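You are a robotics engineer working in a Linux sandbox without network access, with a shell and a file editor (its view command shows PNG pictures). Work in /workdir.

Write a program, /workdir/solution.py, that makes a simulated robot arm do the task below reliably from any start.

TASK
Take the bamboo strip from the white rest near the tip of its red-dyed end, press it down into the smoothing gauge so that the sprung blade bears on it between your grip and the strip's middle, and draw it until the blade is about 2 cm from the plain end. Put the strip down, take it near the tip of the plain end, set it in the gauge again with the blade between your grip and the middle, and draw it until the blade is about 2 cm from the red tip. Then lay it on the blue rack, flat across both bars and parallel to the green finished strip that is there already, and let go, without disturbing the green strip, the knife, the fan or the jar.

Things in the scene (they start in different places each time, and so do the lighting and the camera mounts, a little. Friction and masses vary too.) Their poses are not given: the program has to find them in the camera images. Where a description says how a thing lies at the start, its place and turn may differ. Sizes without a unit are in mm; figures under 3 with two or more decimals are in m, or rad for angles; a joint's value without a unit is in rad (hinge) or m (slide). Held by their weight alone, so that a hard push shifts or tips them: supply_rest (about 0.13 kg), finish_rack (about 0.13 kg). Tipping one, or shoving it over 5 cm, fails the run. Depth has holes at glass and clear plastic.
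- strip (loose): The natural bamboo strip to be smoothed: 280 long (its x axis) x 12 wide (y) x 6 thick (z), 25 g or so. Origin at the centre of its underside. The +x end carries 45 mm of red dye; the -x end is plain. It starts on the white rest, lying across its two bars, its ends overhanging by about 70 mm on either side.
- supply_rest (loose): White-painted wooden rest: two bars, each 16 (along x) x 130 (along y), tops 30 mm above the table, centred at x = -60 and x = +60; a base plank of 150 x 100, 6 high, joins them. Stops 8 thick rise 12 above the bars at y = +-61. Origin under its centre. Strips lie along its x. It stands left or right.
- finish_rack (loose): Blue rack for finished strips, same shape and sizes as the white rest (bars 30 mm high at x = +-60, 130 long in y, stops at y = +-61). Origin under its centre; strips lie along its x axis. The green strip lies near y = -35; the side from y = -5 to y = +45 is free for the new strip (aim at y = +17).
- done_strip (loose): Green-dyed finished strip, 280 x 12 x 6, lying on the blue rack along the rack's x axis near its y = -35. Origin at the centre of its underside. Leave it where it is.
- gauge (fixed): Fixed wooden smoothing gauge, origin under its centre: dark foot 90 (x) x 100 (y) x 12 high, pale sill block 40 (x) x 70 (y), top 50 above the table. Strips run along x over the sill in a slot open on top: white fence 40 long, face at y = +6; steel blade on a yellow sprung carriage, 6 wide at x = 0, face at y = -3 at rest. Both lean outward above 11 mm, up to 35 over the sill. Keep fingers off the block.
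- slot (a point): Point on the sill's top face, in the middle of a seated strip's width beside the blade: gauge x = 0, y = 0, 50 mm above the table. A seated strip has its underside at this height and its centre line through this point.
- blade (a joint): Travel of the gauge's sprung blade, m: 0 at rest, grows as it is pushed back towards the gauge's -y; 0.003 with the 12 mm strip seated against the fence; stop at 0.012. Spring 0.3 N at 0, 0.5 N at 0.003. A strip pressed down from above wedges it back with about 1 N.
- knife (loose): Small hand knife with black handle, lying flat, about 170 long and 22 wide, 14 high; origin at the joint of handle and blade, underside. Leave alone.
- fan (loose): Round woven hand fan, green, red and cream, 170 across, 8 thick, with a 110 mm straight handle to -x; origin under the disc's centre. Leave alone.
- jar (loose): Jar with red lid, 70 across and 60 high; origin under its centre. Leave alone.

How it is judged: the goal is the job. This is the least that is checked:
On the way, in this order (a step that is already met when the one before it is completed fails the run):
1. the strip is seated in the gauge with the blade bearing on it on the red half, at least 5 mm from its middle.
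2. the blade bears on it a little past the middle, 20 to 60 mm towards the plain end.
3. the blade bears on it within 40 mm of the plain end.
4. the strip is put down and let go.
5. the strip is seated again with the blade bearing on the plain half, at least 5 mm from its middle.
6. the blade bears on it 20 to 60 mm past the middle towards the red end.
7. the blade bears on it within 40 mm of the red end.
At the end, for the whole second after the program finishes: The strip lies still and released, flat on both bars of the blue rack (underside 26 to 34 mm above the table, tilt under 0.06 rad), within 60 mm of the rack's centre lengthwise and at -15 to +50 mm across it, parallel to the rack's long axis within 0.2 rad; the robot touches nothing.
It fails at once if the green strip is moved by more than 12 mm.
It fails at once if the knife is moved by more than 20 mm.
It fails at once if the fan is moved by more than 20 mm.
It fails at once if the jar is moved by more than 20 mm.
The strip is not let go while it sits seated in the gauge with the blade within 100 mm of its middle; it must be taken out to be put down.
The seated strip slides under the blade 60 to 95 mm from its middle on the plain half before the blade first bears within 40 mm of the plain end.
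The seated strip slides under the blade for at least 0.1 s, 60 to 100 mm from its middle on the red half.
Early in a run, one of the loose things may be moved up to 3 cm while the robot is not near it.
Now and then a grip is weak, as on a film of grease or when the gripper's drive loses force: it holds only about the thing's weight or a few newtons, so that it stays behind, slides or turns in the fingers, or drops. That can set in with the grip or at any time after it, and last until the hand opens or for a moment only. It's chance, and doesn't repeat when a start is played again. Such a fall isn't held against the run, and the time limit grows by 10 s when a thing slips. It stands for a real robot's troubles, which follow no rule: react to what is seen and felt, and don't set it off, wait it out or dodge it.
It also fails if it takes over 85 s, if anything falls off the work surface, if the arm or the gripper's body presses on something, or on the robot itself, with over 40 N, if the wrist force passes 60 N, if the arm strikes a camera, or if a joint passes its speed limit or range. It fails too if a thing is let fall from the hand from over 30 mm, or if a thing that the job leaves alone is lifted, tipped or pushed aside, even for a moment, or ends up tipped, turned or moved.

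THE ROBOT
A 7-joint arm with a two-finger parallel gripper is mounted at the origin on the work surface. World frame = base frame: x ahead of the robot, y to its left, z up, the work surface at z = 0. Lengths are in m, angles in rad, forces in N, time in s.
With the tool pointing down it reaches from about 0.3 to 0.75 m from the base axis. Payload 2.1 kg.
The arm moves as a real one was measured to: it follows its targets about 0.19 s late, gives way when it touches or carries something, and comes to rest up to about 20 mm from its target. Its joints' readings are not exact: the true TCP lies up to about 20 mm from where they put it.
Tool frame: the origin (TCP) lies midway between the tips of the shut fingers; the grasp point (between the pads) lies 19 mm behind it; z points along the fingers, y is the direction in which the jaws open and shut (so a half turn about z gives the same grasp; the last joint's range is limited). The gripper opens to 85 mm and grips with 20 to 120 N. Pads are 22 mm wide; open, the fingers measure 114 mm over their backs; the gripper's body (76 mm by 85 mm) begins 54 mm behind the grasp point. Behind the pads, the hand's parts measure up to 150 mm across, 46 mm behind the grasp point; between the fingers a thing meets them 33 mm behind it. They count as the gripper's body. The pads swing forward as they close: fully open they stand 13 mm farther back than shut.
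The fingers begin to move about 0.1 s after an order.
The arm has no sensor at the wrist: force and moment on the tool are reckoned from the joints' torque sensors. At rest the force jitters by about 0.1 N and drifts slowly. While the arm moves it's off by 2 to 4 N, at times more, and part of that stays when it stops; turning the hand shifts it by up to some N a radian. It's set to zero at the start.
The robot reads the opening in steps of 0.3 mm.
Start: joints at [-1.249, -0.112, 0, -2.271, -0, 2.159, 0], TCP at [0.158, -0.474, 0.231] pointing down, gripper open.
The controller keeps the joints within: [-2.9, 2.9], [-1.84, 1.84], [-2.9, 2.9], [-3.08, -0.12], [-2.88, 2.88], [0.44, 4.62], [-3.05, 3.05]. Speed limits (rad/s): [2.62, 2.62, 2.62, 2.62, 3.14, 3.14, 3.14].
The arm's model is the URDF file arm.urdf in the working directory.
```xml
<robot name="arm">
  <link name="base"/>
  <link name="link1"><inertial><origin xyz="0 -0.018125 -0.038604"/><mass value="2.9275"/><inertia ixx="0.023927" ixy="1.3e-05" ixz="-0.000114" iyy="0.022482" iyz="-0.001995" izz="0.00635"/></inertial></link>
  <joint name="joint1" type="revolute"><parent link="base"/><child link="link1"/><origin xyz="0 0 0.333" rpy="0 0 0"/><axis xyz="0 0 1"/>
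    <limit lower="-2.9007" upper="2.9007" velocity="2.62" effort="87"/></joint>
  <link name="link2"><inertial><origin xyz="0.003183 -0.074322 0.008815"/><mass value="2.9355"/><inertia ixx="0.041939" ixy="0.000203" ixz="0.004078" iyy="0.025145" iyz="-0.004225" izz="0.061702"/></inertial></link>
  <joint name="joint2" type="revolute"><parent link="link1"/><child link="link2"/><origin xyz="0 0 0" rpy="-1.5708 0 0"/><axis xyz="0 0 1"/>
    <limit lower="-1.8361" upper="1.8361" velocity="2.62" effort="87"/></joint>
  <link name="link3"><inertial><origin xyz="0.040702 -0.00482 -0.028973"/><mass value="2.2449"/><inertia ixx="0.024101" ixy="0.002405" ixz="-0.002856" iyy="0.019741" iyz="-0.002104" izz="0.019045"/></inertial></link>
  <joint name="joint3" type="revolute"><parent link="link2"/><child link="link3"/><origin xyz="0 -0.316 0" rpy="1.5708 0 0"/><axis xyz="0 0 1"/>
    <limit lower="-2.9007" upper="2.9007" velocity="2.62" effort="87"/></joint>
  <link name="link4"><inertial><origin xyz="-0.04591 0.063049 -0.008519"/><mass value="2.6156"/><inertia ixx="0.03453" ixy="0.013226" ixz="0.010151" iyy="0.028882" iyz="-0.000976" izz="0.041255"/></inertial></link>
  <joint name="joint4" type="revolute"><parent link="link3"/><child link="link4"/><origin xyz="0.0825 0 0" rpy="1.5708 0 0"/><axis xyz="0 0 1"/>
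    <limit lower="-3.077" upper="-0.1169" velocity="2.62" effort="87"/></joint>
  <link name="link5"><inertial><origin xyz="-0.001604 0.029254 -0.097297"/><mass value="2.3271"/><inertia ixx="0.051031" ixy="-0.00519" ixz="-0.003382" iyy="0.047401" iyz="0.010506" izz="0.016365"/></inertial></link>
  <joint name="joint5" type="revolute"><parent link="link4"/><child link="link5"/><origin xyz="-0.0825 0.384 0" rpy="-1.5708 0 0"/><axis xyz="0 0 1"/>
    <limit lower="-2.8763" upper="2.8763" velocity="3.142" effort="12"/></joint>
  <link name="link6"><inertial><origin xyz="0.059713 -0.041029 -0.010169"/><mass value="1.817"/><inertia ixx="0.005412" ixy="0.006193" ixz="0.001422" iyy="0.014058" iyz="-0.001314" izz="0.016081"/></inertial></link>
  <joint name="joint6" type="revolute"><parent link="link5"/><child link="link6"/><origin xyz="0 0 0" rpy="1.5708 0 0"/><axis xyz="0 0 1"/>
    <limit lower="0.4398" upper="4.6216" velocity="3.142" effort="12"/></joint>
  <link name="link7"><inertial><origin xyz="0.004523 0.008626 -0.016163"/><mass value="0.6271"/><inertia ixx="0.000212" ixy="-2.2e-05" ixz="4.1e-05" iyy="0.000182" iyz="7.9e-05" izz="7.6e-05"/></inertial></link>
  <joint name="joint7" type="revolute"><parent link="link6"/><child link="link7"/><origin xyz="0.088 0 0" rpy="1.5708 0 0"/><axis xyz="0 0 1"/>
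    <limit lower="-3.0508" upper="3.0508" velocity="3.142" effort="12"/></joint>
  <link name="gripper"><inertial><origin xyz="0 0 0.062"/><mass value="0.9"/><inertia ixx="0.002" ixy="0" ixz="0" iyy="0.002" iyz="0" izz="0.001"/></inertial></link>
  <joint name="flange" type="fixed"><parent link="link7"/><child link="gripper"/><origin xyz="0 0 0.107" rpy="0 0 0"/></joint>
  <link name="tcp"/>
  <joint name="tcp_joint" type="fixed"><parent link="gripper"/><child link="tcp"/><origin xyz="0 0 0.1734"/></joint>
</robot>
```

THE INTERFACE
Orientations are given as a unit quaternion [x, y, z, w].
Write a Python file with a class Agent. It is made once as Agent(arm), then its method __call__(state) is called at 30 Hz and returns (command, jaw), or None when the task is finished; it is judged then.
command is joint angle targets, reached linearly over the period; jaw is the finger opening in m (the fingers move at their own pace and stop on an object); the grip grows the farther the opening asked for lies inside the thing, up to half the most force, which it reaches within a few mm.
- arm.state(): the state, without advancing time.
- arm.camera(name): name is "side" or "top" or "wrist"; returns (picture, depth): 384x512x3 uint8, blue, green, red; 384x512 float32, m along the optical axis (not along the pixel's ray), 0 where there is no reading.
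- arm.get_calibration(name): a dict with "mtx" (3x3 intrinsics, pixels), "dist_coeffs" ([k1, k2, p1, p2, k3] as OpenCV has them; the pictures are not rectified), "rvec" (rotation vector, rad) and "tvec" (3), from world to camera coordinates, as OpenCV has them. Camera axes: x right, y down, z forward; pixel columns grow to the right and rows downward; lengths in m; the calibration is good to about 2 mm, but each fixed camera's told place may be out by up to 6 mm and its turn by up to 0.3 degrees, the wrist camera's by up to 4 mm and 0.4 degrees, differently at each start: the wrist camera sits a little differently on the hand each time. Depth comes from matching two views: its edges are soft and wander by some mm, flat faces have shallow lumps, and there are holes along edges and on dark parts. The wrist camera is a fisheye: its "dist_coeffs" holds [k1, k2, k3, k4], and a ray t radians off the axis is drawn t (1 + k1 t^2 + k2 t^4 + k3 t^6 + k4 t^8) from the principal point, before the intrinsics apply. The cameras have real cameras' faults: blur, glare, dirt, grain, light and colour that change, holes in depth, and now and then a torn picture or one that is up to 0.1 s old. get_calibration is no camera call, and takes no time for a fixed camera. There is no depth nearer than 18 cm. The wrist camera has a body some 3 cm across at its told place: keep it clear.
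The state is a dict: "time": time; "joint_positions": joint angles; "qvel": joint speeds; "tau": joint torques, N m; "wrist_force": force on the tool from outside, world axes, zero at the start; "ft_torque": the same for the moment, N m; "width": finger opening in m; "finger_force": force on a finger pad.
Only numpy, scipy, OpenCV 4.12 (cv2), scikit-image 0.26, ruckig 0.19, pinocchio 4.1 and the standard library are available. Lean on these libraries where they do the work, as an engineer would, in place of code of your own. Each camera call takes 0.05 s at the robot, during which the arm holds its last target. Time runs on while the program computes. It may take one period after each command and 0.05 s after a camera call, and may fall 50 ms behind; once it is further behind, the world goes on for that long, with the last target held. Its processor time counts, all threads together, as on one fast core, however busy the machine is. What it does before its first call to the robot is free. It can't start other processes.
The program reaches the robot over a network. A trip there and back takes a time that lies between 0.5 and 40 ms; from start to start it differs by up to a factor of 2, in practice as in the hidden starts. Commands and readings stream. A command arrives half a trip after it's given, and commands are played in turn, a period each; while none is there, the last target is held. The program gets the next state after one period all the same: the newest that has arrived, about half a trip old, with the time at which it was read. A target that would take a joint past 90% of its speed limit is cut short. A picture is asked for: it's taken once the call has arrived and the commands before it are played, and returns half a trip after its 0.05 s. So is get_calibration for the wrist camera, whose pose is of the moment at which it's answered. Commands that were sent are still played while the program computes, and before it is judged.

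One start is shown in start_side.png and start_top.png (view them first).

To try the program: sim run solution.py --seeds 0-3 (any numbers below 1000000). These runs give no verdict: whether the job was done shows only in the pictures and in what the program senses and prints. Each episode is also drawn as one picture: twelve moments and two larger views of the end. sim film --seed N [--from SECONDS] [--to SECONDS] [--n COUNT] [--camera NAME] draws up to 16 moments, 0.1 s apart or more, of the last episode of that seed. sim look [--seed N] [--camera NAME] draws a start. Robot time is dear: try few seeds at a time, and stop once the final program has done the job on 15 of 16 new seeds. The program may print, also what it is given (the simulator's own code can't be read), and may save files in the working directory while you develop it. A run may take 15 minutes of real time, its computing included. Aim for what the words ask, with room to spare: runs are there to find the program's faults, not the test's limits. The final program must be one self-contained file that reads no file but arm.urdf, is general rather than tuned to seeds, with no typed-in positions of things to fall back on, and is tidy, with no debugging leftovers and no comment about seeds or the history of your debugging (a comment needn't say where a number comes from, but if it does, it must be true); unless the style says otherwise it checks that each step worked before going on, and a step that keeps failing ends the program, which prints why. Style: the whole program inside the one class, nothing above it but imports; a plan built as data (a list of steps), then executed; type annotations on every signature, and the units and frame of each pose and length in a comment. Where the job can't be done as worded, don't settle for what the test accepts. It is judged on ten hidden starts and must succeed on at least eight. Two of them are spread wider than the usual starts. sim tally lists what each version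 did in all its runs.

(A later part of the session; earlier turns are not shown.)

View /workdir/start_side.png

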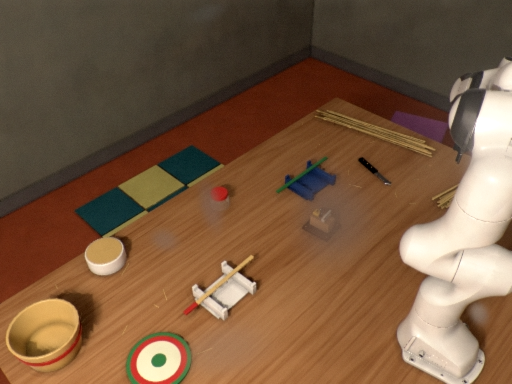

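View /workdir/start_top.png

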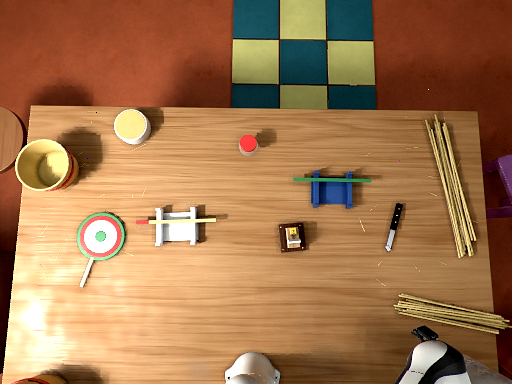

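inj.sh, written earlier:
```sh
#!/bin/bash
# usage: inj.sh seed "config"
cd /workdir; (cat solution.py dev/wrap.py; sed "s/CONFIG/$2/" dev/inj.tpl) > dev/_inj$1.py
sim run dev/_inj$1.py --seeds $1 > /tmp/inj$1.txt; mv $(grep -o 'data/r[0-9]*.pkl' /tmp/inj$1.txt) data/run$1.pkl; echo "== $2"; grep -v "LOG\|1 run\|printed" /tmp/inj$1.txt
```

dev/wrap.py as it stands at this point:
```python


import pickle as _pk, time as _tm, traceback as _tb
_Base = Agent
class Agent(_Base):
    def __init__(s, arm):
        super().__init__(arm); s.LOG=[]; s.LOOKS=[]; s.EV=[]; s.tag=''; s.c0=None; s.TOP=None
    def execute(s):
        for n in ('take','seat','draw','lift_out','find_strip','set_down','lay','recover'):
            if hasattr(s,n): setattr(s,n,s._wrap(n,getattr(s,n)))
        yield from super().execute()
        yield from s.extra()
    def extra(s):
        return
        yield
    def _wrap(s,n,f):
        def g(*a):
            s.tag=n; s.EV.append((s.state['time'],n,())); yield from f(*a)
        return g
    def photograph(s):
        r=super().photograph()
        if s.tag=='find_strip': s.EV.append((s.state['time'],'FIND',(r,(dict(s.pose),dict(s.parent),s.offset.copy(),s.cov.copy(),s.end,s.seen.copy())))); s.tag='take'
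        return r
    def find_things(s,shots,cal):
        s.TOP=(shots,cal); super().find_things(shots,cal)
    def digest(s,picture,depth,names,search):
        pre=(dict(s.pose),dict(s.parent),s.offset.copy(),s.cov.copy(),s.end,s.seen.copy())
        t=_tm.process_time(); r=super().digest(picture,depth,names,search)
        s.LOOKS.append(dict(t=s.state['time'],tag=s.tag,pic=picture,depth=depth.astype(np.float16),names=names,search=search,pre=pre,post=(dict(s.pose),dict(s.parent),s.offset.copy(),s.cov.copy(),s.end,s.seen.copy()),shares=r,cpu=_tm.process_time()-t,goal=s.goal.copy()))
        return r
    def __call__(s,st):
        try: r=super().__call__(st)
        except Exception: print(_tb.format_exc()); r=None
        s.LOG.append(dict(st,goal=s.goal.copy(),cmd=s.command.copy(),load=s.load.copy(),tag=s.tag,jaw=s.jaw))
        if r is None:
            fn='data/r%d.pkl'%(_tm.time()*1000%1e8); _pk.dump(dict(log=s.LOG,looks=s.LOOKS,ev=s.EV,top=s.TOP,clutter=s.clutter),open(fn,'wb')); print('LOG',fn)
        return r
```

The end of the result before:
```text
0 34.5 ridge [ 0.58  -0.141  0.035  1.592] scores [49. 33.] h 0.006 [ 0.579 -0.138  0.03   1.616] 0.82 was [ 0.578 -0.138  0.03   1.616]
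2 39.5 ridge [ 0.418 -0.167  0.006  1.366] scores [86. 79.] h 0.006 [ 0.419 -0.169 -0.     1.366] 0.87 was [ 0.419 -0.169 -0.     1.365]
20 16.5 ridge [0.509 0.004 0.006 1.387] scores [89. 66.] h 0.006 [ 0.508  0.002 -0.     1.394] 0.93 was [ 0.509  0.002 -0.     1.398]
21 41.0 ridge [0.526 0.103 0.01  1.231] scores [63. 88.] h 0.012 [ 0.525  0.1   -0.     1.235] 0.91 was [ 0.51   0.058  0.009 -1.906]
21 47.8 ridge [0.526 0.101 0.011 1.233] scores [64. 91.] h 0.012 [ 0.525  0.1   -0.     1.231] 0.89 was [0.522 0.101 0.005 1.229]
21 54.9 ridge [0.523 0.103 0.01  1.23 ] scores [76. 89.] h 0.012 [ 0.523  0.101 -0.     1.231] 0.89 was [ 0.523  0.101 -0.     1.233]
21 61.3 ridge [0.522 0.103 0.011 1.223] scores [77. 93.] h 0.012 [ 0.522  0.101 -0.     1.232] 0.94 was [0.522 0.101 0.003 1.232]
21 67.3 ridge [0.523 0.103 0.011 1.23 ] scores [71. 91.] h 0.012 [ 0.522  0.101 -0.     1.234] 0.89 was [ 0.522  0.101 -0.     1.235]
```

```bash
cd /workdir; sed -i 's/        if r is None:$/        if r is None or (st["time"]>84.5 and not hasattr(s,"dumped")):\n            s.dumped=1/' dev/wrap.py; sed -i "s/.01205/.01195/; s/        if act and s.KIND in('grease','blip') and/        if act and s.KIND=='grease' and st['time']>s.on+.3:\n            s.zero=getattr(s,'zero',0)+1 if st['finger_force']<.01 else 0\n            if s.zero>5:s.done=True;act=False;print('gone')\n&/" dev/inj.tpl
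sed -i "s/mv \$(grep -o 'data\/r\[0-9\]\*.pkl' \/tmp\/inj\$1.txt)/mv \$(grep -o 'data\/r[0-9]*.pkl' \/tmp\/inj\$1.txt | tail -1)/" dev/inj.sh
(dev/inj.sh 21 "'drop','seat',2,0.6" > /tmp/a1 & dev/inj.sh 23 "'grease','lay',2,0.7" > /tmp/a2 & dev/inj.sh 24 "'grease','draw',2,0.3" > /tmp/a3 & dev/inj.sh 25 "'grease','lift_out',1,0.0" > /tmp/a4 & wait); cat /tmp/a[1-4]
```

```text
== 'drop','seat',2,0.6
seed 21: ran (76.39 s, 1.34 s of it while the program computed)
  peaks (forces smoothed over 0.04 s; joint_speed as a share of its limit): {'wrist_N': 5.64, 'joint_speed': 0.52}
    INJECT drop 32.6
    32.8 s: step 7 (seat) failed: the grip has gone weak
    74.9 s: the strip is smoothed and lies on the rack
seed 21 drawn, picture: /workdir/pics/film_36_21.png
== 'grease','lay',2,0.7
seed 23: ran (64.98 s, 2.21 s of it while the program computed)
  peaks (forces smoothed over 0.04 s; joint_speed as a share of its limit): {'wrist_N': 3.88, 'joint_speed': 0.66}
    INJECT grease 43.3
    44.7 s: step 11 (lay) failed: the rack is not seen where it should be
    46.0 s: step 10 (take) failed: the strip has slipped: it droops 0.39 rad and its tip is 20 mm past the middle of the pads
    58.0 s: step 11 (lay) failed: the green is not seen where it should be
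    63.3 s: the strip is smoothed and lies on the rack
seed 23 drawn, picture: /workdir/pics/film_37_23.png
== 'grease','draw',2,0.3
seed 24: stopped at 105.01 s: out of time (105.01 s, 2.05 s of it while the program computed)
  peaks (forces smoothed over 0.04 s; joint_speed as a share of its limit): {'wrist_N': 13.18, 'joint_speed': 0.63}
    30.6 s: step 6 (take) failed: the strip has slipped: it droops 0.57 rad and its tip is 18 mm past the middle of the pads
    40.9 s: step 6 (take) failed: the strip has slipped: it droops 0.57 rad and its tip is 18 mm past the middle of the pads
    64.4 s: step 6 (take) failed: the strip has slipped: it droops 0.58 rad and its tip is 18 mm past the middle of the pads
    INJECT grease 78.4
    79.5 s: step 8 (draw) failed: the strip has slipped: it droops 0.55 rad and its tip is 16 mm past the middle of the pads
    95.5 s: step 7 (seat) failed: the strip has slipped: it droops 0.69 rad and its tip is 17 mm past the middle of the pads
seed 24 drawn, picture: /workdir/pics/film_39_24.png
== 'grease','lift_out',1,0.0
seed 25: ran (70.75 s, 1.32 s of it while the program computed)
  peaks (forces smoothed over 0.04 s; joint_speed as a share of its limit): {'wrist_N': 3.94, 'joint_speed': 0.63}
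    6.4 s: step 1 (take) failed: the grip has gone weak
    INJECT grease 25.1
    27.1 s: step 4 (lift_out) failed: the strip has slipped: it droops 0.40 rad and its tip is 19 mm past the middle of the pads
    69.3 s: the strip is smoothed and lies on the rack
seed 25 drawn, picture: /workdir/pics/film_38_25.png
```

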